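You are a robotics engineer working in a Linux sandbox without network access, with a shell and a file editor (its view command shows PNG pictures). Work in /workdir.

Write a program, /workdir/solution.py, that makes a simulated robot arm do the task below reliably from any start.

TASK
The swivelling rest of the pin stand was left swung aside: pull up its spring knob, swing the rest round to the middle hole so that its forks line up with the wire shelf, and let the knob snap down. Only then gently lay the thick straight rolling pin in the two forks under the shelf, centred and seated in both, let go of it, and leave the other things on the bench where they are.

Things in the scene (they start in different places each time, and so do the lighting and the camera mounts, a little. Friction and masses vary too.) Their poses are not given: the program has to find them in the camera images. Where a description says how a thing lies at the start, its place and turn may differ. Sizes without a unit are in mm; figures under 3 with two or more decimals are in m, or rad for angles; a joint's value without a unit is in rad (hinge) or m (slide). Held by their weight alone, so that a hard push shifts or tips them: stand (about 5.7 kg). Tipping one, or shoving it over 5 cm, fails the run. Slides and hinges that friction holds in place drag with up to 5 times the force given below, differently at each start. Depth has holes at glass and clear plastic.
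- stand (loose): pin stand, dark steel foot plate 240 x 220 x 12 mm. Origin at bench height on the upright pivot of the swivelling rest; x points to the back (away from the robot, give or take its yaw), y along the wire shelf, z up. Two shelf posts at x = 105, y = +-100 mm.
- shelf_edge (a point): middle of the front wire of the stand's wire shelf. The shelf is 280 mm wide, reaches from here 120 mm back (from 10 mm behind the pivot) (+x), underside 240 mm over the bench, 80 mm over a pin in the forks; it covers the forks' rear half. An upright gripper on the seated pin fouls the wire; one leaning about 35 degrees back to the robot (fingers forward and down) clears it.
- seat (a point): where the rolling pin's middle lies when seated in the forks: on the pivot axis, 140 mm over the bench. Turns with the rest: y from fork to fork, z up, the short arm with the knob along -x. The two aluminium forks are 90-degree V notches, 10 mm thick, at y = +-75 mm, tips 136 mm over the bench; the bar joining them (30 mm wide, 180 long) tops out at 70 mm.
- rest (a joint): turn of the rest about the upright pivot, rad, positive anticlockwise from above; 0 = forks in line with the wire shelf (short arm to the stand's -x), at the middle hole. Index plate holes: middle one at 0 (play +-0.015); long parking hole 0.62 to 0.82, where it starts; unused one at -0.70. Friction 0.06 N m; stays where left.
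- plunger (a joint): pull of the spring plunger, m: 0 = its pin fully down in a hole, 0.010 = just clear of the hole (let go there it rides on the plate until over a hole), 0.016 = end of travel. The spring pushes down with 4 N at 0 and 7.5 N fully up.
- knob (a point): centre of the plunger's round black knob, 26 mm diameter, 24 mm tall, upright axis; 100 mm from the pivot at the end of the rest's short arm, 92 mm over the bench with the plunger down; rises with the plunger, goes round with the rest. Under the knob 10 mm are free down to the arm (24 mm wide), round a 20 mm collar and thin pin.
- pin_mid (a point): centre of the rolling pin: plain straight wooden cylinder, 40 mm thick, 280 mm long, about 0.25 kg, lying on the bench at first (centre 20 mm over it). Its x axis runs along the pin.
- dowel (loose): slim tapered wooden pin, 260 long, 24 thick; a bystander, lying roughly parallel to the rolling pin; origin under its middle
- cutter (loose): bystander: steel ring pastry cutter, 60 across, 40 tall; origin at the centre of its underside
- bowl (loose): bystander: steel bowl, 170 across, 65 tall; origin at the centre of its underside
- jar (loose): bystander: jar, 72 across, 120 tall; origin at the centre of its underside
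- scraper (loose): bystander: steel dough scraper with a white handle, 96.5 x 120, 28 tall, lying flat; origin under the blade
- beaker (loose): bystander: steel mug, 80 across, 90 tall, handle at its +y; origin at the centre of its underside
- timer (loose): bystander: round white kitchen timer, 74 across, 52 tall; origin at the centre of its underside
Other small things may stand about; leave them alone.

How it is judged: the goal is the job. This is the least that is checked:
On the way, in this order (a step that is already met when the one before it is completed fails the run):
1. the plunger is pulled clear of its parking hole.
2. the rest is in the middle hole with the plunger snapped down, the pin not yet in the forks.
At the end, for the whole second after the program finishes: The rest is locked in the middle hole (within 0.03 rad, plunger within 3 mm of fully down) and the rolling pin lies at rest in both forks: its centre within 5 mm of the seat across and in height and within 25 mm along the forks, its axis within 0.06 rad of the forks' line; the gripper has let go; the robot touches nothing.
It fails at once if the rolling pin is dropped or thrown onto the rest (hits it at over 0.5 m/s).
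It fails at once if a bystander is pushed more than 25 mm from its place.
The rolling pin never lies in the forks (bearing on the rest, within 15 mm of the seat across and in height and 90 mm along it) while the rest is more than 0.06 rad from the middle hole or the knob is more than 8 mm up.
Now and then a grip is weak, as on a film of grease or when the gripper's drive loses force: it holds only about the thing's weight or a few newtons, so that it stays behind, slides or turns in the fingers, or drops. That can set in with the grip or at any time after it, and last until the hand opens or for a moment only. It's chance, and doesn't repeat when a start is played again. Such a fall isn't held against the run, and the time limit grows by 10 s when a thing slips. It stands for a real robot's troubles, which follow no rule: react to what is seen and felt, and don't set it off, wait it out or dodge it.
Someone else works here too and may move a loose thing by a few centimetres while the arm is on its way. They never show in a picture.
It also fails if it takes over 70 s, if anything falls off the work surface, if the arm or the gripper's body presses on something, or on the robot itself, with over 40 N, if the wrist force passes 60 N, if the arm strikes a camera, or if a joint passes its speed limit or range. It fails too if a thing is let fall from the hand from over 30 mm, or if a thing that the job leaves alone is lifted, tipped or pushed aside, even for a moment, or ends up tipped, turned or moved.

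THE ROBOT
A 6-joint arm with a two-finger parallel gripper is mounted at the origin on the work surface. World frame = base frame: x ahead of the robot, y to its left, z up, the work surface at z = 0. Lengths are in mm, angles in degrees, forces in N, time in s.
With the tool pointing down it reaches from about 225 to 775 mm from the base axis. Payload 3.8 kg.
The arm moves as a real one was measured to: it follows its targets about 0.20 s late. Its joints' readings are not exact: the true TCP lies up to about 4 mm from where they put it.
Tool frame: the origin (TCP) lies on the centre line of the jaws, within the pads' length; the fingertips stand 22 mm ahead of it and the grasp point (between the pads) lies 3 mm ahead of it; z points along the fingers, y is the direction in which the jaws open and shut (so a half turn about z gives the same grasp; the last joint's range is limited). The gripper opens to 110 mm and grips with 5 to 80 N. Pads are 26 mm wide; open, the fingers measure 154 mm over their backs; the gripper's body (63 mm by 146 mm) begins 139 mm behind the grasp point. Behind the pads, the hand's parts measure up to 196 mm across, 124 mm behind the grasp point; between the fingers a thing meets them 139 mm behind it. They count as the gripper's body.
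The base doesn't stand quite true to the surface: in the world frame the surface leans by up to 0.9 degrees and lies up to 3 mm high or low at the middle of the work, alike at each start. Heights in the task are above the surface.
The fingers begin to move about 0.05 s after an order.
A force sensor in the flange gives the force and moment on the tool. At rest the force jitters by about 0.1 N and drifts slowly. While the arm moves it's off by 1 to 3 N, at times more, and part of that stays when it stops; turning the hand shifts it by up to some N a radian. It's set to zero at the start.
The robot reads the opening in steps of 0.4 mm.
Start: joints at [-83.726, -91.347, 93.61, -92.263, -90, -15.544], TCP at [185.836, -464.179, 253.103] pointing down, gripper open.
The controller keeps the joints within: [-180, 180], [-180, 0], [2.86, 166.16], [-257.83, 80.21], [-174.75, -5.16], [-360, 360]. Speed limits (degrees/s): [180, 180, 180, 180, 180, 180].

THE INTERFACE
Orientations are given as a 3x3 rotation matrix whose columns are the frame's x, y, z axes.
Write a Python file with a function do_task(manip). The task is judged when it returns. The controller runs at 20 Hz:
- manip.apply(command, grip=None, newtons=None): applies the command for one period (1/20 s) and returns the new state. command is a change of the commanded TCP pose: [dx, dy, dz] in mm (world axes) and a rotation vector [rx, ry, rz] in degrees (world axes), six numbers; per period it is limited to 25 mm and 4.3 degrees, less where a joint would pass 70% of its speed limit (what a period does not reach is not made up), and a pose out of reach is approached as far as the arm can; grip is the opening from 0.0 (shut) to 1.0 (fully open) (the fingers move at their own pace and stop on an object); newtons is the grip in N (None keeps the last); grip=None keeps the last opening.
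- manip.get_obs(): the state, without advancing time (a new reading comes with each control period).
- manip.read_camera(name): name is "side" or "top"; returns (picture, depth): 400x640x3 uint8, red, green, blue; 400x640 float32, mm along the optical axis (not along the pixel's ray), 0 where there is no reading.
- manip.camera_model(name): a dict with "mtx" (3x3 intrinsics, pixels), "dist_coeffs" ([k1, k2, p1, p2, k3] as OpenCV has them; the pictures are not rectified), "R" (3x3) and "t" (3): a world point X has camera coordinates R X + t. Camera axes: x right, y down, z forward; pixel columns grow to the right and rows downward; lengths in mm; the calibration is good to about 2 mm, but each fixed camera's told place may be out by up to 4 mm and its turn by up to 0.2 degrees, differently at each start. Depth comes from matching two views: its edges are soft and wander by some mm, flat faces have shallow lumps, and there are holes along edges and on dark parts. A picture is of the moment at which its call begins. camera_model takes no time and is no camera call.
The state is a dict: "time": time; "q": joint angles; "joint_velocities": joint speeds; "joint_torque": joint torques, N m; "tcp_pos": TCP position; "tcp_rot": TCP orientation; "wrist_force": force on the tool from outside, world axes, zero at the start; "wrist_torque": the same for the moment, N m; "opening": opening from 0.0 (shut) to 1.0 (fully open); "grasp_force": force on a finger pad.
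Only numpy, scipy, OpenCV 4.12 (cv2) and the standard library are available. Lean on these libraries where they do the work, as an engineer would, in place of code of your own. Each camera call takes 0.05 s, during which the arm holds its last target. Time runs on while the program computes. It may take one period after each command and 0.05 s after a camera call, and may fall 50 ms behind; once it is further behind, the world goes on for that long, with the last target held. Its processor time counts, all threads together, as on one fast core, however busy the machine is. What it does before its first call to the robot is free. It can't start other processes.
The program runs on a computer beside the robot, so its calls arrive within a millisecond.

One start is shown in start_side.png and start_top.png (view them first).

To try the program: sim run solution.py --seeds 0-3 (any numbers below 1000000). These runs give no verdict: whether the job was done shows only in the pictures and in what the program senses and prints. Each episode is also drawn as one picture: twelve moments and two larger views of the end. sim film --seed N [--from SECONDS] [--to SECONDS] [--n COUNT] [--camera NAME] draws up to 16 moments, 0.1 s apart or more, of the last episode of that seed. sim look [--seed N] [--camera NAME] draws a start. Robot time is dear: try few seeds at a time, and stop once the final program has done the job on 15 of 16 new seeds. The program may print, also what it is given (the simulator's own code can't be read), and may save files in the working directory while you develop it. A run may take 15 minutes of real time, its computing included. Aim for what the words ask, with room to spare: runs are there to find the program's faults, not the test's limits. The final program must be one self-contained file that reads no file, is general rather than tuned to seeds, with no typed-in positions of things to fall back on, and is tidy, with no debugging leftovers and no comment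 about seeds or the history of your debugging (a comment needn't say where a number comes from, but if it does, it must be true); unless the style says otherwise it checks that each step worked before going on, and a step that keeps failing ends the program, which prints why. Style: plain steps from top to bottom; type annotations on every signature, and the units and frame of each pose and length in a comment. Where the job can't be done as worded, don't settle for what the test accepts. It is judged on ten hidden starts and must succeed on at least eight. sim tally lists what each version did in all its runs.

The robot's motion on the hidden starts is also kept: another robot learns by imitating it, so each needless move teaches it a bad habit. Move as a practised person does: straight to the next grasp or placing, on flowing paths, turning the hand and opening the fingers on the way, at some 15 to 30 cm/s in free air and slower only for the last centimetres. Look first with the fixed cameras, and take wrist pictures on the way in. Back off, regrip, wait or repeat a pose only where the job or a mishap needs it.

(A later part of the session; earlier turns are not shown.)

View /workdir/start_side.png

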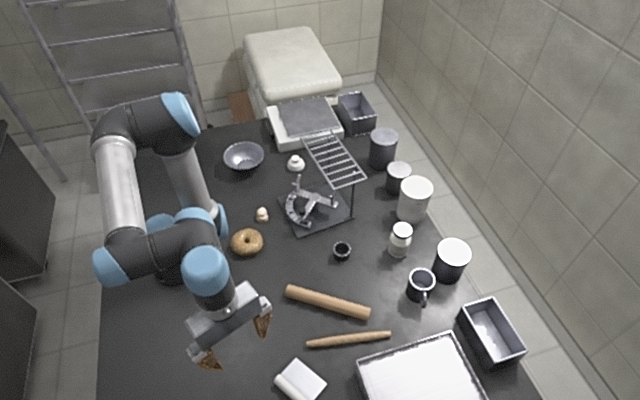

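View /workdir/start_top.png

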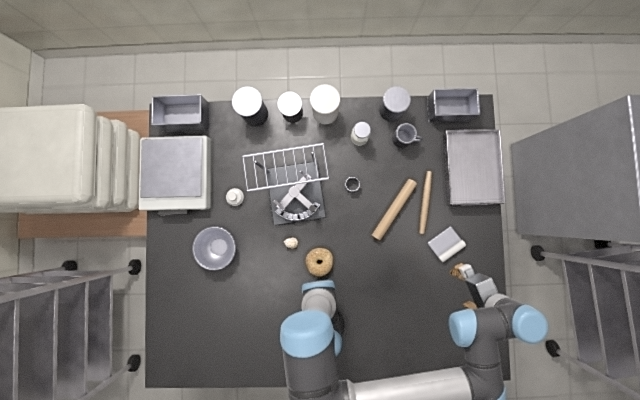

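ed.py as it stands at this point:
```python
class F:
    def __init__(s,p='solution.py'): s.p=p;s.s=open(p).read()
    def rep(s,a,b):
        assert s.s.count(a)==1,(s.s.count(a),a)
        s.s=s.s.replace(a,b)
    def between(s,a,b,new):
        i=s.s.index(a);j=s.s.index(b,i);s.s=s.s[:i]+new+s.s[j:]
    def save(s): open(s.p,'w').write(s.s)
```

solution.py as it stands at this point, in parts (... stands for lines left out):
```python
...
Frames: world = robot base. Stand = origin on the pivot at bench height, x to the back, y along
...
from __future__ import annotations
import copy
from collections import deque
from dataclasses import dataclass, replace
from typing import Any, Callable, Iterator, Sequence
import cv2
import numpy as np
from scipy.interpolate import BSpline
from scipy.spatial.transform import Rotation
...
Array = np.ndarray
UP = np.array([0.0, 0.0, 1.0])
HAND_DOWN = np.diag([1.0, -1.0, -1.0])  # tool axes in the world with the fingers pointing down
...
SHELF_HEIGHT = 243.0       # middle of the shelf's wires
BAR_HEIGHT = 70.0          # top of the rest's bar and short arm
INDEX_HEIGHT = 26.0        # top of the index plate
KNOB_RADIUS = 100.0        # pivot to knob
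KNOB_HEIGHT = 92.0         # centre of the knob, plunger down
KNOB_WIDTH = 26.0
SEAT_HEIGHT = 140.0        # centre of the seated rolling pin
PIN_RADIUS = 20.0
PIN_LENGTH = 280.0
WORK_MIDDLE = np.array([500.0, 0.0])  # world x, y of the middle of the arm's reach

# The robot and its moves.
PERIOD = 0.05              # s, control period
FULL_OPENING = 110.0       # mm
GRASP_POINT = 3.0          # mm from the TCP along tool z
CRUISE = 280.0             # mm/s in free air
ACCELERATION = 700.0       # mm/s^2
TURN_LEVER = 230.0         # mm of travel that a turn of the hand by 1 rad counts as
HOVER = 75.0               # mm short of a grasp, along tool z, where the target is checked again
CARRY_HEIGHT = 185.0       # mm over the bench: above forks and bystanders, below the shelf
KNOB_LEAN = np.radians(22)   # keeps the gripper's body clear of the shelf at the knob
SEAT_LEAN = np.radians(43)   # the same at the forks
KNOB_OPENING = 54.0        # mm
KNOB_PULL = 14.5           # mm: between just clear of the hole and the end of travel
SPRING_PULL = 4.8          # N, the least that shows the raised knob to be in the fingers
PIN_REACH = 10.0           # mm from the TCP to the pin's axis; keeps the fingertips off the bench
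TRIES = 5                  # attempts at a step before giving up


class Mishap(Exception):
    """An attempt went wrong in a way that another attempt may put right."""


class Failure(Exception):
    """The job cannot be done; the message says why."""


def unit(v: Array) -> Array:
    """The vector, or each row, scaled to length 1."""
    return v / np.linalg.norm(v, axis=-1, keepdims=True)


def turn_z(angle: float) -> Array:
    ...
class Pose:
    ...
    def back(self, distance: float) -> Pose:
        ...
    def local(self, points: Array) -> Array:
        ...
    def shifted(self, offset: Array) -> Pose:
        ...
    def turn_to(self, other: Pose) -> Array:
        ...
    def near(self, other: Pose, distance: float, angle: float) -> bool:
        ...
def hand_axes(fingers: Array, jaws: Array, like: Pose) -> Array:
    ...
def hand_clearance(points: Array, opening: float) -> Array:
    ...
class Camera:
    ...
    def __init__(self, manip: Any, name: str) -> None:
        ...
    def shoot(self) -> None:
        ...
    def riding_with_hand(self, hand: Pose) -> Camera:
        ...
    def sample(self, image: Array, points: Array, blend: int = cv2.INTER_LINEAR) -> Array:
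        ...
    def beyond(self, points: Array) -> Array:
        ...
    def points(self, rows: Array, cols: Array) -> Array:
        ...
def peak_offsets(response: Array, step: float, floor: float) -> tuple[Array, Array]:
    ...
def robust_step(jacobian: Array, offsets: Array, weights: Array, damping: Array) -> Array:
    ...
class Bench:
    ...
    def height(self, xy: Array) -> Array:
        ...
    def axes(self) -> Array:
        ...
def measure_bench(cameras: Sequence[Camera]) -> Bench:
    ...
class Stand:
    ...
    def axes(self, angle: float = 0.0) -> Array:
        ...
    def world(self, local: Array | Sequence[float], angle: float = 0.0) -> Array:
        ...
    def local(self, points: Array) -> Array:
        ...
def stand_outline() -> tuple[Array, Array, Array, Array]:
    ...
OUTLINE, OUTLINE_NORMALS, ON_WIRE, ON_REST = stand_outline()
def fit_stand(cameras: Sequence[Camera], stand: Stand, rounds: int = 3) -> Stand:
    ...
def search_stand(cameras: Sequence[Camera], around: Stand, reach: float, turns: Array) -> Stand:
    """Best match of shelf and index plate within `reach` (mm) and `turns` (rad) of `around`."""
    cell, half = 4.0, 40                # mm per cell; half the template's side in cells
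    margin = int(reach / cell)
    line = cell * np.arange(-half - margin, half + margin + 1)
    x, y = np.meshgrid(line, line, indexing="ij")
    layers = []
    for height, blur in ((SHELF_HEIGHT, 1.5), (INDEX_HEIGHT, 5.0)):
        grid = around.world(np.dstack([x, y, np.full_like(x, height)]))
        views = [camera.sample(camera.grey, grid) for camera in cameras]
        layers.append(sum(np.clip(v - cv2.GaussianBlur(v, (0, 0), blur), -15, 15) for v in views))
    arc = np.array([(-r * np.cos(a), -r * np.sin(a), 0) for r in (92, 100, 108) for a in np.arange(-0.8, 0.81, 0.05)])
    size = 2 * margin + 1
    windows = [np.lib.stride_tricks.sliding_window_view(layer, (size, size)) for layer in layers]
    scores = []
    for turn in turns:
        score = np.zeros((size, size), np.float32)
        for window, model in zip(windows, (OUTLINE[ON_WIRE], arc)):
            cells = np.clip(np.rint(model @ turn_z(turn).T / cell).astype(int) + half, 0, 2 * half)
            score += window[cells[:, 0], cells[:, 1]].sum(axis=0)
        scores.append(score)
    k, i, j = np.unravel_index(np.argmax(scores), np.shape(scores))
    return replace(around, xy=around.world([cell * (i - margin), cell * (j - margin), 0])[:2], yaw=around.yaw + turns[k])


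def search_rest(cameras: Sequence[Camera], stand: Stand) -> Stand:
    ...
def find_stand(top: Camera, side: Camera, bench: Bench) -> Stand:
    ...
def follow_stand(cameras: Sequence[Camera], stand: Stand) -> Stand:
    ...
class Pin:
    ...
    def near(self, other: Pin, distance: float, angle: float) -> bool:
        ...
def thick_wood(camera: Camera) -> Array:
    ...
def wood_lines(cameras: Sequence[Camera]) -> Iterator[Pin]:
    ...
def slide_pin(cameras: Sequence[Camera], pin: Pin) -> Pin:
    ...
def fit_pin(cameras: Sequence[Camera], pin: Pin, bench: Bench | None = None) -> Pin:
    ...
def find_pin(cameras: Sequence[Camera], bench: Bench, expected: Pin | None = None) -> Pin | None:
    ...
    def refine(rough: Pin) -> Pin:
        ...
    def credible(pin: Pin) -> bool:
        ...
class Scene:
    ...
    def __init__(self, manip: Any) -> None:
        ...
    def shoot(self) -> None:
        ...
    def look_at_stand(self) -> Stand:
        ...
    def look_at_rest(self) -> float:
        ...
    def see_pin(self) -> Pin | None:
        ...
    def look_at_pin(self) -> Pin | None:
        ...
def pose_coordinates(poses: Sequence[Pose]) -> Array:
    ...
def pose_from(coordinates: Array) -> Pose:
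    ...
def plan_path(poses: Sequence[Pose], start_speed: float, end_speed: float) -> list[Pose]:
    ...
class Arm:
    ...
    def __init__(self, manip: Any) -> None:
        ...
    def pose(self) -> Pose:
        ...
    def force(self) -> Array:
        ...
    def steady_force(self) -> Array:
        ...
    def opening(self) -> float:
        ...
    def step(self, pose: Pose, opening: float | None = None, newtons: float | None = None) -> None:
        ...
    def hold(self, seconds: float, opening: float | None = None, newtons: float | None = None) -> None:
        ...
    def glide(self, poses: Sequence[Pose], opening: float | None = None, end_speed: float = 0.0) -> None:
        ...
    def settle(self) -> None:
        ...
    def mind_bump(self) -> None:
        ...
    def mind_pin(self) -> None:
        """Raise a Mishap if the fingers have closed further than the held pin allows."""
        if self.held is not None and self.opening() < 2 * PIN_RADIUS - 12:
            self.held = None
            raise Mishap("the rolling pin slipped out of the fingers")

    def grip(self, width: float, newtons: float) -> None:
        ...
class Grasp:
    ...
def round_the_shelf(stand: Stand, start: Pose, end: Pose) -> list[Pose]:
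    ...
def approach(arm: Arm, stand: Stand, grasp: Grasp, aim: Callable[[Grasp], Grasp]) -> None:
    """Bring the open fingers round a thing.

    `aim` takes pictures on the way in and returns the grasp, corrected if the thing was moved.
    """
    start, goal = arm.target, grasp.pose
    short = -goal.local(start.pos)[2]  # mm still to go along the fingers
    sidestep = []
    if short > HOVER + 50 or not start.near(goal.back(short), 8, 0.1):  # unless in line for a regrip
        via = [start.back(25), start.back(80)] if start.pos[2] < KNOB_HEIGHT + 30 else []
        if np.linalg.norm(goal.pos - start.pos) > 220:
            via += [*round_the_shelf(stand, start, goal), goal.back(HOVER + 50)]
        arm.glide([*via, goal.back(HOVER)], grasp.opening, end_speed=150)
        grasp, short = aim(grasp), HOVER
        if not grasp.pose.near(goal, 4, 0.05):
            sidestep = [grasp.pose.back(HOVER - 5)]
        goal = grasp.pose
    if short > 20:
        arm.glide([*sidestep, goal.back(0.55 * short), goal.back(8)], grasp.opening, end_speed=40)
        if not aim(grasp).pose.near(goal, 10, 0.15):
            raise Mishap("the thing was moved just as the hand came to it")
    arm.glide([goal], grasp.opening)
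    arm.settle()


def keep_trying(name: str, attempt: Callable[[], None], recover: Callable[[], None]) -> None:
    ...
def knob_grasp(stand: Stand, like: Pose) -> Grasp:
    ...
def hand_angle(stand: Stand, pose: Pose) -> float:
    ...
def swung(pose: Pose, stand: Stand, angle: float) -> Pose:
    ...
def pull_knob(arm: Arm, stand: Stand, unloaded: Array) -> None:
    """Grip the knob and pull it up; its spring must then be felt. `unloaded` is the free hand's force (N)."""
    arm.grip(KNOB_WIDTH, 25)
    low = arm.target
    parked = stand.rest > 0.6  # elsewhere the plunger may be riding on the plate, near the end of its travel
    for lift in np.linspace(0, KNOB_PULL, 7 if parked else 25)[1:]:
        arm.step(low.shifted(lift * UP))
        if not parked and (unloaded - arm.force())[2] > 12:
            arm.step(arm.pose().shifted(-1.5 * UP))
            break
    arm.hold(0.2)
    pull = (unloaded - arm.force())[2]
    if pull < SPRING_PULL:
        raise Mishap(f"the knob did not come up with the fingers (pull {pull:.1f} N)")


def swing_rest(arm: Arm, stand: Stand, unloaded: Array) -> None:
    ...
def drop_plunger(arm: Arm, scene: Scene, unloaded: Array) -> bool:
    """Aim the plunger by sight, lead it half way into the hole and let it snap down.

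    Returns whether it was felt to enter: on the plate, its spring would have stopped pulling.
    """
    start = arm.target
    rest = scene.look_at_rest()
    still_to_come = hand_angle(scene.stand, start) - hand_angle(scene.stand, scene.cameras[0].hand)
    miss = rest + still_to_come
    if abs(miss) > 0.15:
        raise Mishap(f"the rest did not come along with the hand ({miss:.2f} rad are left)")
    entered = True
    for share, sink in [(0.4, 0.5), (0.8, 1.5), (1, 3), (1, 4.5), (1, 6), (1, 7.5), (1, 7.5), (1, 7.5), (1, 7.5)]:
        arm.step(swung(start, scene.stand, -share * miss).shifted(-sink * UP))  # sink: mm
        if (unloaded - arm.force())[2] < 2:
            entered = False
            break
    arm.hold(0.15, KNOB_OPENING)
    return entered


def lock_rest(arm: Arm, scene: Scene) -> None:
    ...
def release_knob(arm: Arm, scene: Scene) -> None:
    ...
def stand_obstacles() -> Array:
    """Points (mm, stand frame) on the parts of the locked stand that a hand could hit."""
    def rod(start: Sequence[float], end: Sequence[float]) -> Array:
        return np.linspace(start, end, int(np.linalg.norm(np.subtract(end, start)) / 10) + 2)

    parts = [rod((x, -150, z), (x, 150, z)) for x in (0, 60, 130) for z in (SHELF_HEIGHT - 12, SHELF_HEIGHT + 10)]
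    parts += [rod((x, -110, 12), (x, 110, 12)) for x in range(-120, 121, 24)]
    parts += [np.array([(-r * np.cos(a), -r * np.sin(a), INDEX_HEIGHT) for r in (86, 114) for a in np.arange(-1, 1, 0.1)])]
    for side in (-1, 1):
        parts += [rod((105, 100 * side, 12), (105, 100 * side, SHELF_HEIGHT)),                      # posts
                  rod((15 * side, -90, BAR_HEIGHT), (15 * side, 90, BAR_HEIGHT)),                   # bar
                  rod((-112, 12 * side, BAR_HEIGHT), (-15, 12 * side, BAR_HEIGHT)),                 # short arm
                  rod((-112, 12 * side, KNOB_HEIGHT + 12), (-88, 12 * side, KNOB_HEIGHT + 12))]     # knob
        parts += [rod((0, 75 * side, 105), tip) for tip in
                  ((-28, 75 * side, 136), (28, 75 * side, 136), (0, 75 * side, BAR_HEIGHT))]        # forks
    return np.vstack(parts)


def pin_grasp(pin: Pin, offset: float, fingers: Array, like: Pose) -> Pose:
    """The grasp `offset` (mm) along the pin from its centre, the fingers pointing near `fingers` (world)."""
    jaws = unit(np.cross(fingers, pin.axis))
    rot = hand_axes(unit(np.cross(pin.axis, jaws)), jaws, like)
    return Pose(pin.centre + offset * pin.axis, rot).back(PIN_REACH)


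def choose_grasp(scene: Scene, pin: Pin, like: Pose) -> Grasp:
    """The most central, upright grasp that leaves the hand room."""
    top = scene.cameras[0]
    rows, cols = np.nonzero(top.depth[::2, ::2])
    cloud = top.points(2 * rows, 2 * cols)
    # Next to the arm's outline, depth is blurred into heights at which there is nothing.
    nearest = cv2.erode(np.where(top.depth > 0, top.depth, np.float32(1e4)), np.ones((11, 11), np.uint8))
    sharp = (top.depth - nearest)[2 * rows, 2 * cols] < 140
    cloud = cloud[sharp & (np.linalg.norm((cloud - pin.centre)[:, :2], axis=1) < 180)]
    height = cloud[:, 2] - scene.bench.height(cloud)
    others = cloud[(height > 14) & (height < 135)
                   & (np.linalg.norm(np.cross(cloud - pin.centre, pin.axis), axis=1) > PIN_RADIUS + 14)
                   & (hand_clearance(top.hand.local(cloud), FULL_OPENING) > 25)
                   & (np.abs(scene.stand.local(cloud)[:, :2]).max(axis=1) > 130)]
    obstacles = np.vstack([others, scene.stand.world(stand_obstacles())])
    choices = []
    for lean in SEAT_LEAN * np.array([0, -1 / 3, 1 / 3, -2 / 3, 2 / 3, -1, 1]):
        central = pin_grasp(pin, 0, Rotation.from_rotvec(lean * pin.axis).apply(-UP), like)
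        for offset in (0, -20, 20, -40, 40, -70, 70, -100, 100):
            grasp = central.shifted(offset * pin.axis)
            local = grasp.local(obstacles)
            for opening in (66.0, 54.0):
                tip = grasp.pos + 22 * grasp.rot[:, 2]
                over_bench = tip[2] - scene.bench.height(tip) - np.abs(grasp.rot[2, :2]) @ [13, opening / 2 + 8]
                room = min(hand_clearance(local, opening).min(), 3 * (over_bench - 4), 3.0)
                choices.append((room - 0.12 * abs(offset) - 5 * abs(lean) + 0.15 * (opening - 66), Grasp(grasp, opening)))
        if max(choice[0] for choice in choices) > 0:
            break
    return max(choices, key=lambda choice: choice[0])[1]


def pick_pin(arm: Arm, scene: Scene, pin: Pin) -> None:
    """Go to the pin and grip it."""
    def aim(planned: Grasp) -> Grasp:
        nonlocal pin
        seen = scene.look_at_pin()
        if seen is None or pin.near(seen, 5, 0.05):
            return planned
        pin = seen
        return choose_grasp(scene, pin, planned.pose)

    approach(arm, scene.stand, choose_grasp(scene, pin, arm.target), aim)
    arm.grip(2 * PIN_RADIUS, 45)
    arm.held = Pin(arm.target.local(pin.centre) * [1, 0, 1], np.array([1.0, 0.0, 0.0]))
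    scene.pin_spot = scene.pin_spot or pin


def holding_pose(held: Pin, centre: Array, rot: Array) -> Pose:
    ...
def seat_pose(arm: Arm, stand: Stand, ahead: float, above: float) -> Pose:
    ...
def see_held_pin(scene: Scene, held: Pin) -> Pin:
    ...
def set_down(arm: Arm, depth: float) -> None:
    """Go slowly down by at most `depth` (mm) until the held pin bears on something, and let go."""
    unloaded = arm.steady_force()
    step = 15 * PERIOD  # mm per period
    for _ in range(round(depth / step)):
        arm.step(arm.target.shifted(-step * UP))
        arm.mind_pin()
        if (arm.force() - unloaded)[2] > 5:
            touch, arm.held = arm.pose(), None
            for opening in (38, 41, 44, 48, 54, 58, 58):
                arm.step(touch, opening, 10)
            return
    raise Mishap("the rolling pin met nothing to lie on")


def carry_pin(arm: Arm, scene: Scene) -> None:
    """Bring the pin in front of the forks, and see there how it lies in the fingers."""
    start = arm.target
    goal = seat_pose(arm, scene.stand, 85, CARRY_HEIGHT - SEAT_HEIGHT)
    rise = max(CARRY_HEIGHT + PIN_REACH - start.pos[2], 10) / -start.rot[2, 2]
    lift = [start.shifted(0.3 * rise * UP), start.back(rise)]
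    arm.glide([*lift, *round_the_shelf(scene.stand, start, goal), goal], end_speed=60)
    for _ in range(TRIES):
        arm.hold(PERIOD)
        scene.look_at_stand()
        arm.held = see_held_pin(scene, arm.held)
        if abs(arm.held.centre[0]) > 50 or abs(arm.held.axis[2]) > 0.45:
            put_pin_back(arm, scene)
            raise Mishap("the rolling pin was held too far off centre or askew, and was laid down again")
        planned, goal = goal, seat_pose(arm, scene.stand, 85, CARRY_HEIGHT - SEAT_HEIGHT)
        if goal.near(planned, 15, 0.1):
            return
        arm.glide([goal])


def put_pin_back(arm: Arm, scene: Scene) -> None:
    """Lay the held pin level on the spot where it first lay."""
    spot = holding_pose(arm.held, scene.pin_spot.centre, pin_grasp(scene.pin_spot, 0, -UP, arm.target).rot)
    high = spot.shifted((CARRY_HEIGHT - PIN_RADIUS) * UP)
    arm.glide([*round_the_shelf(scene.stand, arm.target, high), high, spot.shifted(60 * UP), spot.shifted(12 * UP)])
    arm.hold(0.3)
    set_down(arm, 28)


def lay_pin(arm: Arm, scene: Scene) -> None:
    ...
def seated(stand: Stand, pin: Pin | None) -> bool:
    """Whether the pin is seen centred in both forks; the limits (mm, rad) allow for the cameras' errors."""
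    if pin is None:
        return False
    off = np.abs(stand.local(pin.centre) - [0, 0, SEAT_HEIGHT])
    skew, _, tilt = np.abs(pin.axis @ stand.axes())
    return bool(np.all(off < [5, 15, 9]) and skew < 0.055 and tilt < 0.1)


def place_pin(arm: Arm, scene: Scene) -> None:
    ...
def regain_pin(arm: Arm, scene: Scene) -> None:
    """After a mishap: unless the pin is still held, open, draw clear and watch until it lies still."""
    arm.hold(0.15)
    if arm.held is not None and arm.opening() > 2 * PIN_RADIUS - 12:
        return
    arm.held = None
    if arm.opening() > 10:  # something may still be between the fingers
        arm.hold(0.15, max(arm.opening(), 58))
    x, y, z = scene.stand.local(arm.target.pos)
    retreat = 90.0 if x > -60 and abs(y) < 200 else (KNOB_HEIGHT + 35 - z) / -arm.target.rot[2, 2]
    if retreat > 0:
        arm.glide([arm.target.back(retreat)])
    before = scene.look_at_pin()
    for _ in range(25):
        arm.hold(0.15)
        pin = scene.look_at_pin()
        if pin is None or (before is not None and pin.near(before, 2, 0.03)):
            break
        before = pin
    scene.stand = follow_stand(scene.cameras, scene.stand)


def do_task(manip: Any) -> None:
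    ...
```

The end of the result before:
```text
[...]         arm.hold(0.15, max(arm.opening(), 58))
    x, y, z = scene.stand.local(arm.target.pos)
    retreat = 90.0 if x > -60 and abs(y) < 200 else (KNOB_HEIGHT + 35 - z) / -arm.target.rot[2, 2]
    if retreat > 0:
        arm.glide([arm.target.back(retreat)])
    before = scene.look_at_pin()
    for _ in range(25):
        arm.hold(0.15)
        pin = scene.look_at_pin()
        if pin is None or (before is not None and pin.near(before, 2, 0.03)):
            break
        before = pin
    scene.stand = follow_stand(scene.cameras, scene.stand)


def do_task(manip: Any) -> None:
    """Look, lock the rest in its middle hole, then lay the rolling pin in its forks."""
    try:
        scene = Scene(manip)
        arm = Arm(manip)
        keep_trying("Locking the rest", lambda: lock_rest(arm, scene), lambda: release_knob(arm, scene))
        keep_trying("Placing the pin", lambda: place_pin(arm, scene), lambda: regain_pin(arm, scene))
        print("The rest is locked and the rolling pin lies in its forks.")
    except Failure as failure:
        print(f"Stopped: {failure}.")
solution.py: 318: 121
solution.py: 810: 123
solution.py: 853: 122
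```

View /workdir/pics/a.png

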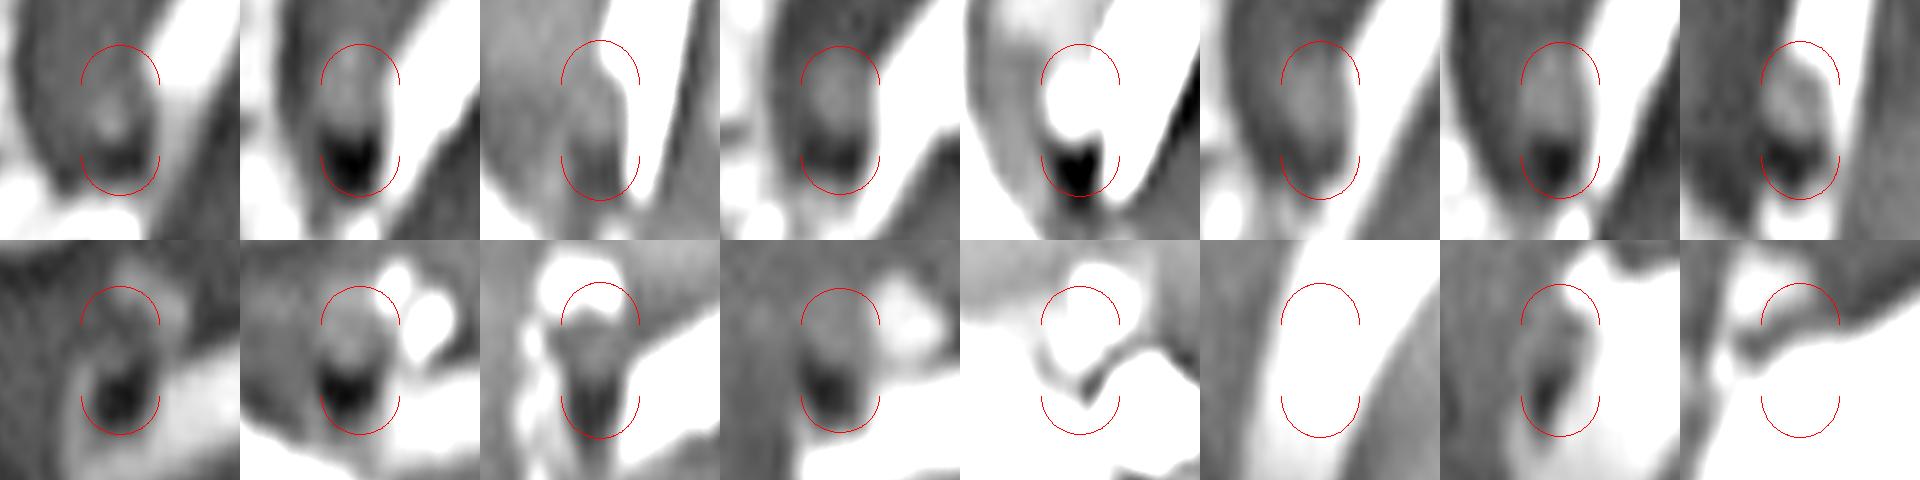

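```bash
cd /workdir; python3 - <<'E'
from ed import F
f=F()
f.between("# The robot and its moves.","\n\nclass Mishap",'''# The robot and its moves.
PERIOD = 0.05               # s, control period
FULL_OPENING = 110.0        # mm
GRASP_POINT = 3.0           # mm from the TCP along tool z
FINGERTIP = 22.0            # mm from the TCP along tool z
CRUISE = 280.0              # mm/s in free air
ACCELERATION = 700.0        # mm/s^2
TURN_LEVER = 230.0          # mm of travel that a turn of the hand by 1 rad counts as
HOVER = 75.0                # mm short of a grasp, along tool z, where the target is checked again
LOW = 122.0                 # mm, world z of the TCP below which the fingers may be among things
CARRY_HEIGHT = 185.0        # mm over the bench, pin's centre: above forks and bystanders, below the shelf
STAND_OFF = 85.0            # mm in front of the seat where the held pin is checked
KNOB_LEAN = np.radians(22)  # keeps the gripper's body clear of the shelf at the knob
SEAT_LEAN = np.radians(43)  # the same at the forks
KNOB_OPENING = 54.0         # mm
KNOB_GRIP = 25.0            # N
KNOB_PULL = 14.5            # mm: between just clear of the hole and the end of travel
SPRING_PULL = 4.8           # N, the least that shows the raised knob to be in the fingers
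PIN_OPENINGS = (66.0, 54.0)  # mm: usual, and for a tight spot
PIN_GRIP = 45.0             # N
PIN_REACH = 10.0            # mm from the TCP to the pin's axis; keeps the fingertips off the bench
PIN_RELEASE = 58.0          # mm of opening that frees the pin and still clears the shelf
PIN_GONE = 28.0             # mm of opening below which the pin cannot be between the pads
TRIES = 5                   # attempts at a step before giving up
''')
f.rep("PIN_OPENINGS = (66.0, 54.0)  #","PIN_OPENINGS = (66, 54)     #")
f.rep("z - 22])","z - FINGERTIP])")
f.rep("start.pos[2] < KNOB_HEIGHT + 30","start.pos[2] < LOW")
f.rep("(KNOB_HEIGHT + 35 - z)","(LOW + 5 - z)")
f.rep("arm.grip(KNOB_WIDTH, 25)","arm.grip(KNOB_WIDTH, KNOB_GRIP)")
f.rep("arm.grip(2 * PIN_RADIUS, 45)","arm.grip(2 * PIN_RADIUS, PIN_GRIP)")
f.s=f.s.replace("2 * PIN_RADIUS - 12","PIN_GONE").replace("scene.stand, 85,","scene.stand, STAND_OFF,")
f.rep("(38, 41, 44, 48, 54, 58, 58):","(38, 41, 44, 48, 54, PIN_RELEASE, PIN_RELEASE):  # mm; gently at first")
f.rep("max(arm.opening(), 58)","max(arm.opening(), PIN_RELEASE)")
f.rep('''    parts += [np.array([(-r * np.cos(a), -r * np.sin(a), INDEX_HEIGHT) for r in (86, 114) for a in np.arange(-1, 1, 0.1)])]
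''','''    parts += [rod((-86, 0, INDEX_HEIGHT), (-114, 0, INDEX_HEIGHT)) @ turn_z(a) for a in np.arange(-1, 1, 0.1)]
''')
f.between("def choose_grasp","def pick_pin",'''def obstacles_near(scene: Scene, pin: Pin) -> Array:
    """World points (mm) on the stand, and on whatever else the top camera sees round the pin."""
    top = scene.cameras[0]
    rows, cols = np.nonzero(top.depth[::2, ::2])
    cloud = top.points(2 * rows, 2 * cols)
    # Next to the arm's outline, depth is blurred into heights at which there is nothing.
    nearest = cv2.erode(np.where(top.depth > 0, top.depth, np.float32(1e4)), np.ones((11, 11), np.uint8))
    sharp = (top.depth - nearest)[2 * rows, 2 * cols] < 140
    cloud = cloud[sharp & (np.linalg.norm((cloud - pin.centre)[:, :2], axis=1) < 180)]
    height = cloud[:, 2] - scene.bench.height(cloud)
    off_pin = np.linalg.norm(np.cross(cloud - pin.centre, pin.axis), axis=1) > PIN_RADIUS + 14
    off_hand = hand_clearance(top.hand.local(cloud), FULL_OPENING) > 25
    off_stand = np.abs(scene.stand.local(cloud)[:, :2]).max(axis=1) > 130
    others = cloud[(height > 14) & (height < 135) & off_pin & off_hand & off_stand]
    return np.vstack([others, scene.stand.world(stand_obstacles())])


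def choose_grasp(scene: Scene, pin: Pin, like: Pose) -> Grasp:
    """The most central, upright grasp that leaves the hand room."""
    obstacles = obstacles_near(scene, pin)
    choices = []
    for lean in SEAT_LEAN * np.array([0, -1 / 3, 1 / 3, -2 / 3, 2 / 3, -1, 1]):  # rad about the pin's axis
        central = pin_grasp(pin, Rotation.from_rotvec(lean * pin.axis).apply(-UP), like)
        for offset in (0, -20, 20, -40, 40, -70, 70, -100, 100):                 # mm along the pin
            pose = central.shifted(offset * pin.axis)
            local, tip = pose.local(obstacles), pose.back(-FINGERTIP).pos
            for opening in PIN_OPENINGS:
                over_bench = tip[2] - scene.bench.height(tip) - np.abs(pose.rot[2, :2]) @ [13, opening / 2 + 8]
                room = min(hand_clearance(local, opening).min(), 3 * (over_bench - 4), 3.0)  # mm
                merit = room - 0.12 * abs(offset) - 5 * abs(lean) - 0.15 * (PIN_OPENINGS[0] - opening)
                choices.append((merit, Grasp(pose, opening)))
        if max(choice[0] for choice in choices) > 0:
            break
    return max(choices, key=lambda choice: choice[0])[1]


''')
f.rep("def pin_grasp(pin: Pin, offset: float, fingers","def pin_grasp(pin: Pin, fingers")
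f.rep("The grasp `offset` (mm) along the pin from its centre, the fingers pointing near `fingers` (world).","The hand on the pin's centre, pointing as near to `fingers` (world) as the pin's axis allows.")
f.rep("Pose(pin.centre + offset * pin.axis, rot).back","Pose(pin.centre, rot).back")
f.rep("pin_grasp(scene.pin_spot, 0, -UP","pin_grasp(scene.pin_spot, -UP")
f.rep('''    return replace(around, xy=around.world([cell * (i - margin), cell * (j - margin), 0])[:2], yaw=around.yaw + turns[k])
''','''    pivot = around.world([cell * (i - margin), cell * (j - margin), 0])
    return replace(around, xy=pivot[:2], yaw=around.yaw + turns[k])
''')
f.rep("    rise = max(CARRY_HEIGHT + PIN_REACH - start.pos[2], 10) / -start.rot[2, 2]","    rise = max(CARRY_HEIGHT + PIN_REACH - start.pos[2], 10) / -start.rot[2, 2]  # mm back along the fingers")
f.rep("    retreat = 90.0 if x > -60 and abs(y) < 200 else (LOW + 5 - z) / -arm.target.rot[2, 2]","    under_shelf = x > -60 and abs(y) < 200\n    retreat = 90.0 if under_shelf else (LOW + 5 - z) / -arm.target.rot[2, 2]  # mm back along the fingers")
f.rep("    miss = rest + still_to_come","    miss = rest + still_to_come  # rad; the arm had not quite caught up in the picture")
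f.rep("    off = np.abs(stand.local(pin.centre) - [0, 0, SEAT_HEIGHT])","    off = np.abs(stand.local(pin.centre) - [0, 0, SEAT_HEIGHT])  # mm across, along and up")
f.rep("    entered = True\n    for share, sink in","    entered = True\n    # Per period: the share of the miss made good, and how far (mm) the knob is let down.\n    for share, sink in")
f.rep("shifted(-sink * UP))  # sink: mm","shifted(-sink * UP))")
f.save()
E
sed -n 305,720p solution.py; awk 'length>120{print FNR": "length}' solution.py
```

```text
    """Best match of shelf and index plate within `reach` (mm) and `turns` (rad) of `around`."""
    cell, half = 4.0, 40                # mm per cell; half the template's side in cells
    margin = int(reach / cell)
    line = cell * np.arange(-half - margin, half + margin + 1)
    x, y = np.meshgrid(line, line, indexing="ij")
    layers = []
    for height, blur in ((SHELF_HEIGHT, 1.5), (INDEX_HEIGHT, 5.0)):
        grid = around.world(np.dstack([x, y, np.full_like(x, height)]))
        views = [camera.sample(camera.grey, grid) for camera in cameras]
        layers.append(sum(np.clip(v - cv2.GaussianBlur(v, (0, 0), blur), -15, 15) for v in views))
    arc = np.array([(-r * np.cos(a), -r * np.sin(a), 0) for r in (92, 100, 108) for a in np.arange(-0.8, 0.81, 0.05)])
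    size = 2 * margin + 1
    windows = [np.lib.stride_tricks.sliding_window_view(layer, (size, size)) for layer in layers]
    scores = []
    for turn in turns:
        score = np.zeros((size, size), np.float32)
        for window, model in zip(windows, (OUTLINE[ON_WIRE], arc)):
            cells = np.clip(np.rint(model @ turn_z(turn).T / cell).astype(int) + half, 0, 2 * half)
            score += window[cells[:, 0], cells[:, 1]].sum(axis=0)
        scores.append(score)
    k, i, j = np.unravel_index(np.argmax(scores), np.shape(scores))
    pivot = around.world([cell * (i - margin), cell * (j - margin), 0])
    return replace(around, xy=pivot[:2], yaw=around.yaw + turns[k])


def search_rest(cameras: Sequence[Camera], stand: Stand) -> Stand:
    """The turn of the rest at which its bar and short arm stand out best."""
    angles = np.arange(-0.8, 0.95, 0.03)
    edge, outward = OUTLINE[ON_REST], 5 * OUTLINE_NORMALS[ON_REST]
    turns = Rotation.from_euler("z", angles).as_matrix().transpose(0, 2, 1)
    inside, outside = stand.world((edge - outward) @ turns), stand.world((edge + outward) @ turns)
    contrast = sum(np.clip(c.sample(c.grey, inside) - c.sample(c.grey, outside), -40, 40) for c in cameras)
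    return replace(stand, rest=angles[np.argmax(contrast.sum(axis=1))])


def find_stand(top: Camera, side: Camera, bench: Bench) -> Stand:
    """Search the whole bench for the stand, and shift both cameras' places to agree on it."""
    rough = search_stand([top], Stand(bench, WORK_MIDDLE, 0.0, 0.0), 400, np.arange(-0.6, 0.61, 0.05))
    rough = search_stand([top, side], rough, 44, np.arange(-0.06, 0.061, 0.02))
    rough = search_rest([top, side], rough)
    by_top, by_side = fit_stand([top], rough, 4), fit_stand([side], rough, 4)
    if by_top.match < 0.4:
        raise Failure("the stand is not to be seen")
    agreed = by_top.xy + [0.4, 0.2] * (by_side.xy - by_top.xy)  # the side camera looks along y
    top.centre[:2] += agreed - by_top.xy
    side.centre[:2] += agreed - by_side.xy
    return fit_stand([top, side], replace(by_top, xy=agreed))


def follow_stand(cameras: Sequence[Camera], stand: Stand) -> Stand:
    """The stand as the latest pictures show it, allowing for a shift of some centimetres."""
    best = fit_stand(cameras, stand)
    rough = search_stand(cameras, stand, 72, np.arange(-0.3, 0.31, 0.03))
    if np.linalg.norm(rough.xy - best.xy) > 6 or abs(rough.yaw - best.yaw) > 0.05:
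        shifted = fit_stand(cameras, rough)
        if shifted.match > best.match + 0.03:
            best = shifted
    moved = np.linalg.norm(best.xy - stand.xy) > 2 or abs(best.yaw - stand.yaw) > 0.015
    return replace(best, rest=stand.rest) if moved and best.match > 0.25 else stand


# ---------------------------------------------------------------- finding the rolling pin

@dataclass(frozen=True)
class Pin:
    """Where the rolling pin is."""
    centre: Array       # mm; world frame unless said to be in the tool frame
    axis: Array         # unit vector in the same frame, either way along the pin
    match: float = 0.0  # share of its outline that the pictures bear out

    def near(self, other: Pin, distance: float, angle: float) -> bool:
        """Whether the other pin is within `distance` (mm) sideways, twice that lengthwise, and `angle` (rad)."""
        gap = other.centre - self.centre
        return bool(np.linalg.norm(gap - 0.5 * self.axis * (gap @ self.axis)) < distance
                    and abs(other.axis @ self.axis) > np.cos(angle))


def thick_wood(camera: Camera) -> Array:
    """World points (mm) in the middle of wood-coloured things that are thicker than the dowel."""
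    inset = cv2.distanceTransform(camera.wood, cv2.DIST_L2, 5)
    half_width = inset * camera.depth / camera.mtx[0, 0]
    rows, cols = np.nonzero((half_width > 16) & (inset > cv2.dilate(inset, np.ones((3, 3))) - 0.7))
    if len(rows) == 0:
        return np.zeros((0, 3))
    surface = camera.points(rows, cols)
    surface = surface[hand_clearance(camera.hand.local(surface), FULL_OPENING) > 12]  # the fingers look like wood
    core = surface + PIN_RADIUS * unit(surface - camera.centre)
    return core[(core[:, 2] > -15) & (np.linalg.norm(core[:, :2], axis=1) < 950)]


def wood_lines(cameras: Sequence[Camera]) -> Iterator[Pin]:
    """The few straight lines that are best filled with thick wood, each as a pin somewhere on it."""
    random = np.random.default_rng(0)
    core = random.permutation(np.vstack([thick_wood(camera) for camera in cameras]))[:400]
    for _ in range(3):
        if len(core) < 15:
            return
        first, second = core[random.integers(len(core), size=(2, 400))]
        gap = np.linalg.norm(second - first, axis=1)
        usable = np.flatnonzero((gap > 60) & (gap < PIN_LENGTH))[:60]
        if len(usable) == 0:
            return
        spokes = core - (first + second)[usable, None] / 2
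        along = np.einsum("hpi,hi->hp", spokes, unit((second - first)[usable]))
        on_line = ((spokes ** 2).sum(axis=2) - along ** 2 < 14 ** 2) & (np.abs(along) < 0.65 * PIN_LENGTH)
        best = on_line[np.argmax([len(np.unique(a[m] // 12)) + m.mean() for a, m in zip(along, on_line)])]
        centre = core[best].mean(axis=0)
        yield Pin(centre, np.linalg.svd(core[best] - centre, full_matrices=False)[2][0])
        core = core[~best]


def slide_pin(cameras: Sequence[Camera], pin: Pin) -> Pin:
    """Slide the pin along its axis to where it holds the most wood and nothing seen to be empty."""
    line = pin.centre + 4.0 * np.arange(-75, 76)[:, None] * pin.axis
    evidence = np.zeros(len(line))
    for camera in cameras:
        flank = (PIN_RADIUS + 8) * unit(np.cross(pin.axis, pin.centre - camera.centre))
        wood, left, right = camera.sample(camera.wood, np.array([line, line + flank, line - flank])) > 0
        # Wood that goes on sideways may be the dowel lying across the line, and counts neither way.
        evidence += 1.0 * (wood & ~left & ~right) - 3.0 * (~wood & (camera.beyond(line) > -PIN_RADIUS))
    window = np.r_[-0.3 * np.ones(3), np.ones(int(PIN_LENGTH / 4) + 1), -0.3 * np.ones(3)]
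    return Pin(line[np.argmax(np.correlate(evidence, window, "same"))], pin.axis)


def fit_pin(cameras: Sequence[Camera], pin: Pin, bench: Bench | None = None) -> Pin:
    """Pull the pin's outline onto the wood's edges; given a `bench`, the pin is kept lying on it."""
    step = 2.0                          # mm between samples across the outline
    across = step * np.arange(-9, 10)
    stations = np.linspace(-125, 125, 22)[:, None]
    rim = np.linspace(-0.6, 0.6, 5)[:, None]
    damping = np.array([0.1, 0.1, 0.3, 3e3, 3e3, 500] if bench is None else [0.1, 0.1, 1e9, 1e9, 1e9, 500])
    for _ in range(3):
        if bench is not None:
            normal = bench.axes()[:, 2]
            pin = Pin(np.r_[pin.centre[:2], bench.height(pin.centre) + PIN_RADIUS],
                      unit(pin.axis - normal * (pin.axis @ normal)))
        arms, normals, offsets, weights, on_outline = [], [], [], [], []
        for camera in cameras:
            sight = unit(pin.centre - camera.centre)
            flank = unit(np.cross(pin.axis, sight))
            away = unit(sight - pin.axis * (sight @ pin.axis))
            lengthwise = unit(pin.axis - sight * (sight @ pin.axis))
            end_rim = PIN_RADIUS * (np.sin(rim) * flank - np.sign(sight @ pin.axis) * np.cos(rim) * away)
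            end = PIN_LENGTH / 2 * pin.axis + end_rim
            edge = np.vstack([stations * pin.axis + PIN_RADIUS * flank, end])
            outward = np.vstack([np.tile(flank, (len(stations), 1)), np.tile(lengthwise, (len(rim), 1))])
            edge, outward = np.vstack([edge, -edge]), np.vstack([outward, -outward])
            profile = camera.sample(camera.warmth, pin.centre + edge[:, None] + across[:, None] * outward[:, None])
            offset, clear = peak_offsets(profile[:, :-4] - profile[:, 4:], step, 10.0)
            # Depth along the pin's crest fixes what the outline cannot when an end is hidden.
            crest = stations * pin.axis - PIN_RADIUS * away
            sunk = camera.beyond(pin.centre + crest) * (sight @ away)
            arms += [edge, crest]
            normals += [outward, np.tile(away, (len(crest), 1))]
            offsets += [offset, sunk]
            weights += [clear, 0.3 * (np.abs(sunk) < 20)]
            on_outline += [True] * len(edge) + [False] * len(crest)
        arms, normals, offsets, weights = (np.concatenate(part) for part in (arms, normals, offsets, weights))
        jacobian = np.column_stack([normals, np.cross(np.outer(arms @ pin.axis, pin.axis), normals)])
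        change = robust_step(jacobian, offsets, weights, damping)
        # A flank counts only with the one opposite it, which the slimmer dowel cannot offer.
        met = ((weights > 0) & (np.abs(offsets - jacobian @ change) < 5))[on_outline].reshape(len(cameras), 2, -1)
        match = (2 * met[..., :len(stations)].all(axis=1).sum() + met[..., len(stations):].sum()) / met.size
        pin = Pin(pin.centre + change[:3], Rotation.from_rotvec(change[3:]).apply(pin.axis), match)
    return pin


def find_pin(cameras: Sequence[Camera], bench: Bench, expected: Pin | None = None) -> Pin | None:
    """The rolling pin, wherever it lies or is held; None if too little of it shows.

    A place other than the `expected` one is believed only if it fits the pictures clearly better.
    """
    def refine(rough: Pin) -> Pin:
        pin = fit_pin(cameras, rough)
        lying = abs(pin.centre[2] - bench.height(pin.centre) - PIN_RADIUS) < 10 and abs(pin.axis[2]) < 0.08
        return fit_pin(cameras, pin, bench) if lying else pin

    def credible(pin: Pin) -> bool:
        close = expected is not None and np.linalg.norm(pin.centre - expected.centre) < 80
        return pin.match > (0.22 if close else 0.36) and pin.centre[2] - bench.height(pin.centre) > 10

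    best = None if expected is None else refine(expected)
    for line in wood_lines(cameras):
        found = refine(slide_pin(cameras, line))
        if credible(found) and (best is None or found.match > best.match + 0.04):
            best = found
        if best is not None and best.match > 0.45:
            break
    return best if best is not None and credible(best) else None


class Scene:
    """What the cameras have shown of the bench, the stand and the rolling pin."""

    def __init__(self, manip: Any) -> None:
        self.cameras = (Camera(manip, "top"), Camera(manip, "side"))
        self.shoot()
        self.bench = measure_bench(self.cameras)
        self.stand = find_stand(*self.cameras, self.bench)
        self.pin = find_pin(self.cameras, self.bench)  # the rolling pin as last seen out of the hand
        self.pin_spot: Pin | None = None               # where it was first picked up

    def shoot(self) -> None:
        """Take a picture with each camera."""
        for camera in self.cameras:
            camera.shoot()

    def look_at_stand(self) -> Stand:
        """Take pictures and bring the stand's place up to date."""
        self.shoot()
        self.stand = follow_stand(self.cameras, self.stand)
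        return self.stand

    def look_at_rest(self) -> float:
        """As `look_at_stand`, but also find the rest's turn afresh. Returns that turn (rad)."""
        stand = self.look_at_stand()
        self.stand = replace(stand, rest=fit_stand(self.cameras, search_rest(self.cameras, stand)).rest)
        return self.stand.rest

    def see_pin(self) -> Pin | None:
        """Find the rolling pin in the latest pictures."""
        pin = find_pin(self.cameras, self.bench, self.pin)
        self.pin = pin or self.pin
        return pin

    def look_at_pin(self) -> Pin | None:
        """Take pictures and find the rolling pin in them."""
        self.shoot()
        return self.see_pin()


# ---------------------------------------------------------------- the arm

def pose_coordinates(poses: Sequence[Pose]) -> Array:
    """Per pose: world place (mm), then heading, roll and pitch scaled to mm. Blends keep a held pin level."""
    angles = Rotation.from_matrix([p.rot @ HAND_DOWN for p in poses]).as_euler("ZXY")
    return np.column_stack([[p.pos for p in poses], TURN_LEVER * np.unwrap(angles, axis=0)])


def pose_from(coordinates: Array) -> Pose:
    """The pose of one row of `pose_coordinates`."""
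    return Pose(coordinates[:3], Rotation.from_euler("ZXY", coordinates[3:] / TURN_LEVER).as_matrix() @ HAND_DOWN)


def plan_path(poses: Sequence[Pose], start_speed: float, end_speed: float) -> list[Pose]:
    """One pose per period on a curve from the first pose to the last, rounding the others (speeds in mm/s)."""
    degree = min(2, len(poses) - 1)
    knots = np.r_[np.zeros(degree), np.linspace(0, 1, len(poses) - degree + 1), np.ones(degree)]
    curve = BSpline(knots, pose_coordinates(poses), degree)(np.linspace(0, 1, 200))
    legs = np.diff(curve, axis=0)
    lengths = np.linalg.norm(legs, axis=1) + 1e-6
    run = np.r_[0, np.cumsum(lengths)]
    bend = np.linalg.norm(np.diff(legs / lengths[:, None], axis=0), axis=1) / lengths[1:]
    limit = np.r_[start_speed ** 2, np.minimum(CRUISE ** 2, 2 * ACCELERATION / (bend + 1e-9)), end_speed ** 2]
    speed = np.sqrt(np.min(limit + 2 * ACCELERATION * np.abs(run[:, None] - run), axis=1))
    times = np.r_[0, np.cumsum(2 * lengths / (speed[1:] + speed[:-1]))]
    ticks = np.linspace(0, times[-1], int(np.ceil(times[-1] / PERIOD)) + 1)[1:]
    path = np.column_stack([np.interp(ticks, times, column) for column in curve.T])
    return [pose_from(row) for row in path]


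class Arm:
    """The arm and gripper, steered by absolute poses."""

    def __init__(self, manip: Any) -> None:
        self.manip = manip
        self.state = manip.get_obs()
        self.target = self.pose()   # the commanded pose
        self.home = self.target
        self.speed = 0.0            # mm/s at which the last glide ended
        self.held: Pin | None = None  # the rolling pin in the tool frame while it is gripped
        self.forces = deque([self.force()], maxlen=6)

    def pose(self) -> Pose:
        """The measured pose."""
        return Pose(np.array(self.state["tcp_pos"]), np.array(self.state["tcp_rot"]))

    def force(self) -> Array:
        """The force on the tool (world, N); it drifts, so only its changes mean much."""
        return np.array(self.state["wrist_force"])

    def steady_force(self) -> Array:
        """The force (world, N) averaged over the last few periods."""
        return np.mean(list(self.forces)[-3:], axis=0)

    def opening(self) -> float:
        """The gap between the pads (mm)."""
        return FULL_OPENING * self.state["opening"]

    def step(self, pose: Pose, opening: float | None = None, newtons: float | None = None) -> None:
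        """Command `pose`, and if given an `opening` (mm) and grip (N), for one period."""
        shift, turn = pose.pos - self.target.pos, self.target.turn_to(pose)
        share = 1 / max(1.0, np.linalg.norm(shift) / 24, np.linalg.norm(turn) / np.radians(4.2))
        grip = None if opening is None else opening / FULL_OPENING
        self.state = self.manip.apply(share * np.r_[shift, np.degrees(turn)], grip, newtons)
        self.target = Pose(self.target.pos + share * shift,
                           Rotation.from_rotvec(share * turn).as_matrix() @ self.target.rot)
        self.forces.append(self.force())
        self.speed = 0.0

    def hold(self, seconds: float, opening: float | None = None, newtons: float | None = None) -> None:
        """Keep the commanded pose for a while."""
        for _ in range(round(seconds / PERIOD)):
            self.step(self.target, opening, newtons)

    def glide(self, poses: Sequence[Pose], opening: float | None = None, end_speed: float = 0.0) -> None:
        """Move to the last pose, rounding the others, to arrive at `end_speed` (mm/s); stop on a mishap."""
        self.forces.clear()
        for pose in plan_path([self.target, *poses], self.speed, end_speed):
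            self.step(pose, opening)
            self.mind_pin()
            self.mind_bump()
        self.speed = end_speed

    def settle(self) -> None:
        """Wait for the arm to catch up, and make good what the controller's limits left undone."""
        goal = self.target
        for _ in range(10):
            self.step(goal)
            self.mind_bump()
            if self.pose().near(goal, 1.0, 0.01):
                return
        self.target = self.pose()
        self.glide([goal])
        self.hold(0.25)

    def mind_bump(self) -> None:
        """On a sudden force, give way to it and raise a Mishap."""
        jolt = self.forces[-1] - self.forces[0]
        if np.linalg.norm(jolt) > 12:
            clear = self.pose().shifted(4 * unit(jolt))
            for _ in range(5):
                self.step(clear)
            raise Mishap(f"the hand bumped into something with {np.linalg.norm(jolt):.0f} N")

    def mind_pin(self) -> None:
        """Raise a Mishap if the fingers have closed further than the held pin allows."""
        if self.held is not None and self.opening() < PIN_GONE:
            self.held = None
            raise Mishap("the rolling pin slipped out of the fingers")

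    def grip(self, width: float, newtons: float) -> None:
        """Close on a thing `width` (mm) wide, softly at first; raise a Mishap if it is not there."""
        self.hold(0.1, 0.0, 10)
        for _ in range(12):
            before = self.opening()
            self.hold(PERIOD)
            if before - self.opening() < 0.5:
                break
        self.hold(0.1, 0.0, newtons)
        if not width - 8 < self.opening() < width + 4:
            raise Mishap(f"the fingers closed to {self.opening():.0f} mm on a thing {width:.0f} mm wide")


@dataclass(frozen=True)
class Grasp:
    """How to take hold of a thing."""
    pose: Pose
    opening: float  # mm between the pads on the way in


def round_the_shelf(stand: Stand, start: Pose, end: Pose) -> list[Pose]:
    """A pose half way, in front of the shelf, if a long straight move would pass too close to it."""
    middle = pose_from(pose_coordinates([start, end]).mean(axis=0))
    x, y, _ = stand.local(middle.pos)
    if x < -150 or np.linalg.norm((end.pos - start.pos)[:2]) < 200:
        return []
    return [Pose(stand.world([-160, y, CARRY_HEIGHT + PIN_REACH]), middle.rot)]


def approach(arm: Arm, stand: Stand, grasp: Grasp, aim: Callable[[Grasp], Grasp]) -> None:
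    """Bring the open fingers round a thing.

    `aim` takes pictures on the way in and returns the grasp, corrected if the thing was moved.
    """
    start, goal = arm.target, grasp.pose
    short = -goal.local(start.pos)[2]  # mm still to go along the fingers
    sidestep = []
    if short > HOVER + 50 or not start.near(goal.back(short), 8, 0.1):  # unless in line for a regrip
        via = [start.back(25), start.back(80)] if start.pos[2] < LOW else []
        if np.linalg.norm(goal.pos - start.pos) > 220:
            via += [*round_the_shelf(stand, start, goal), goal.back(HOVER + 50)]
        arm.glide([*via, goal.back(HOVER)], grasp.opening, end_speed=150)
        grasp, short = aim(grasp), HOVER
        if not grasp.pose.near(goal, 4, 0.05):
            sidestep = [grasp.pose.back(HOVER - 5)]
        goal = grasp.pose
    if short > 20:
        arm.glide([*sidestep, goal.back(0.55 * short), goal.back(8)], grasp.opening, end_speed=40)
        if not aim(grasp).pose.near(goal, 10, 0.15):
            raise Mishap("the thing was moved just as the hand came to it")
    arm.glide([goal], grasp.opening)
    arm.settle()


def keep_trying(name: str, attempt: Callable[[], None], recover: Callable[[], None]) -> None:
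    """Run `attempt` until it ends without a Mishap, with `recover` before each new try."""
    for number in range(TRIES):
        try:
            if number > 0:
                recover()
            attempt()
            return
        except Mishap as mishap:
            print(f"{name}: {mishap}")
    raise Failure(f"{name} went wrong {TRIES} times")


# ---------------------------------------------------------------- locking the rest

def knob_grasp(stand: Stand, like: Pose) -> Grasp:
    """The grasp on the knob: jaws along its arc, and a little high, clear of the arm below it."""
    axes = stand.axes(stand.rest)
    rot = hand_axes(axes @ [np.sin(KNOB_LEAN), 0, -np.cos(KNOB_LEAN)], axes[:, 1], like)
    return Grasp(Pose(stand.world([-KNOB_RADIUS, 0, KNOB_HEIGHT + 6], stand.rest), rot).back(GRASP_POINT), KNOB_OPENING)
```

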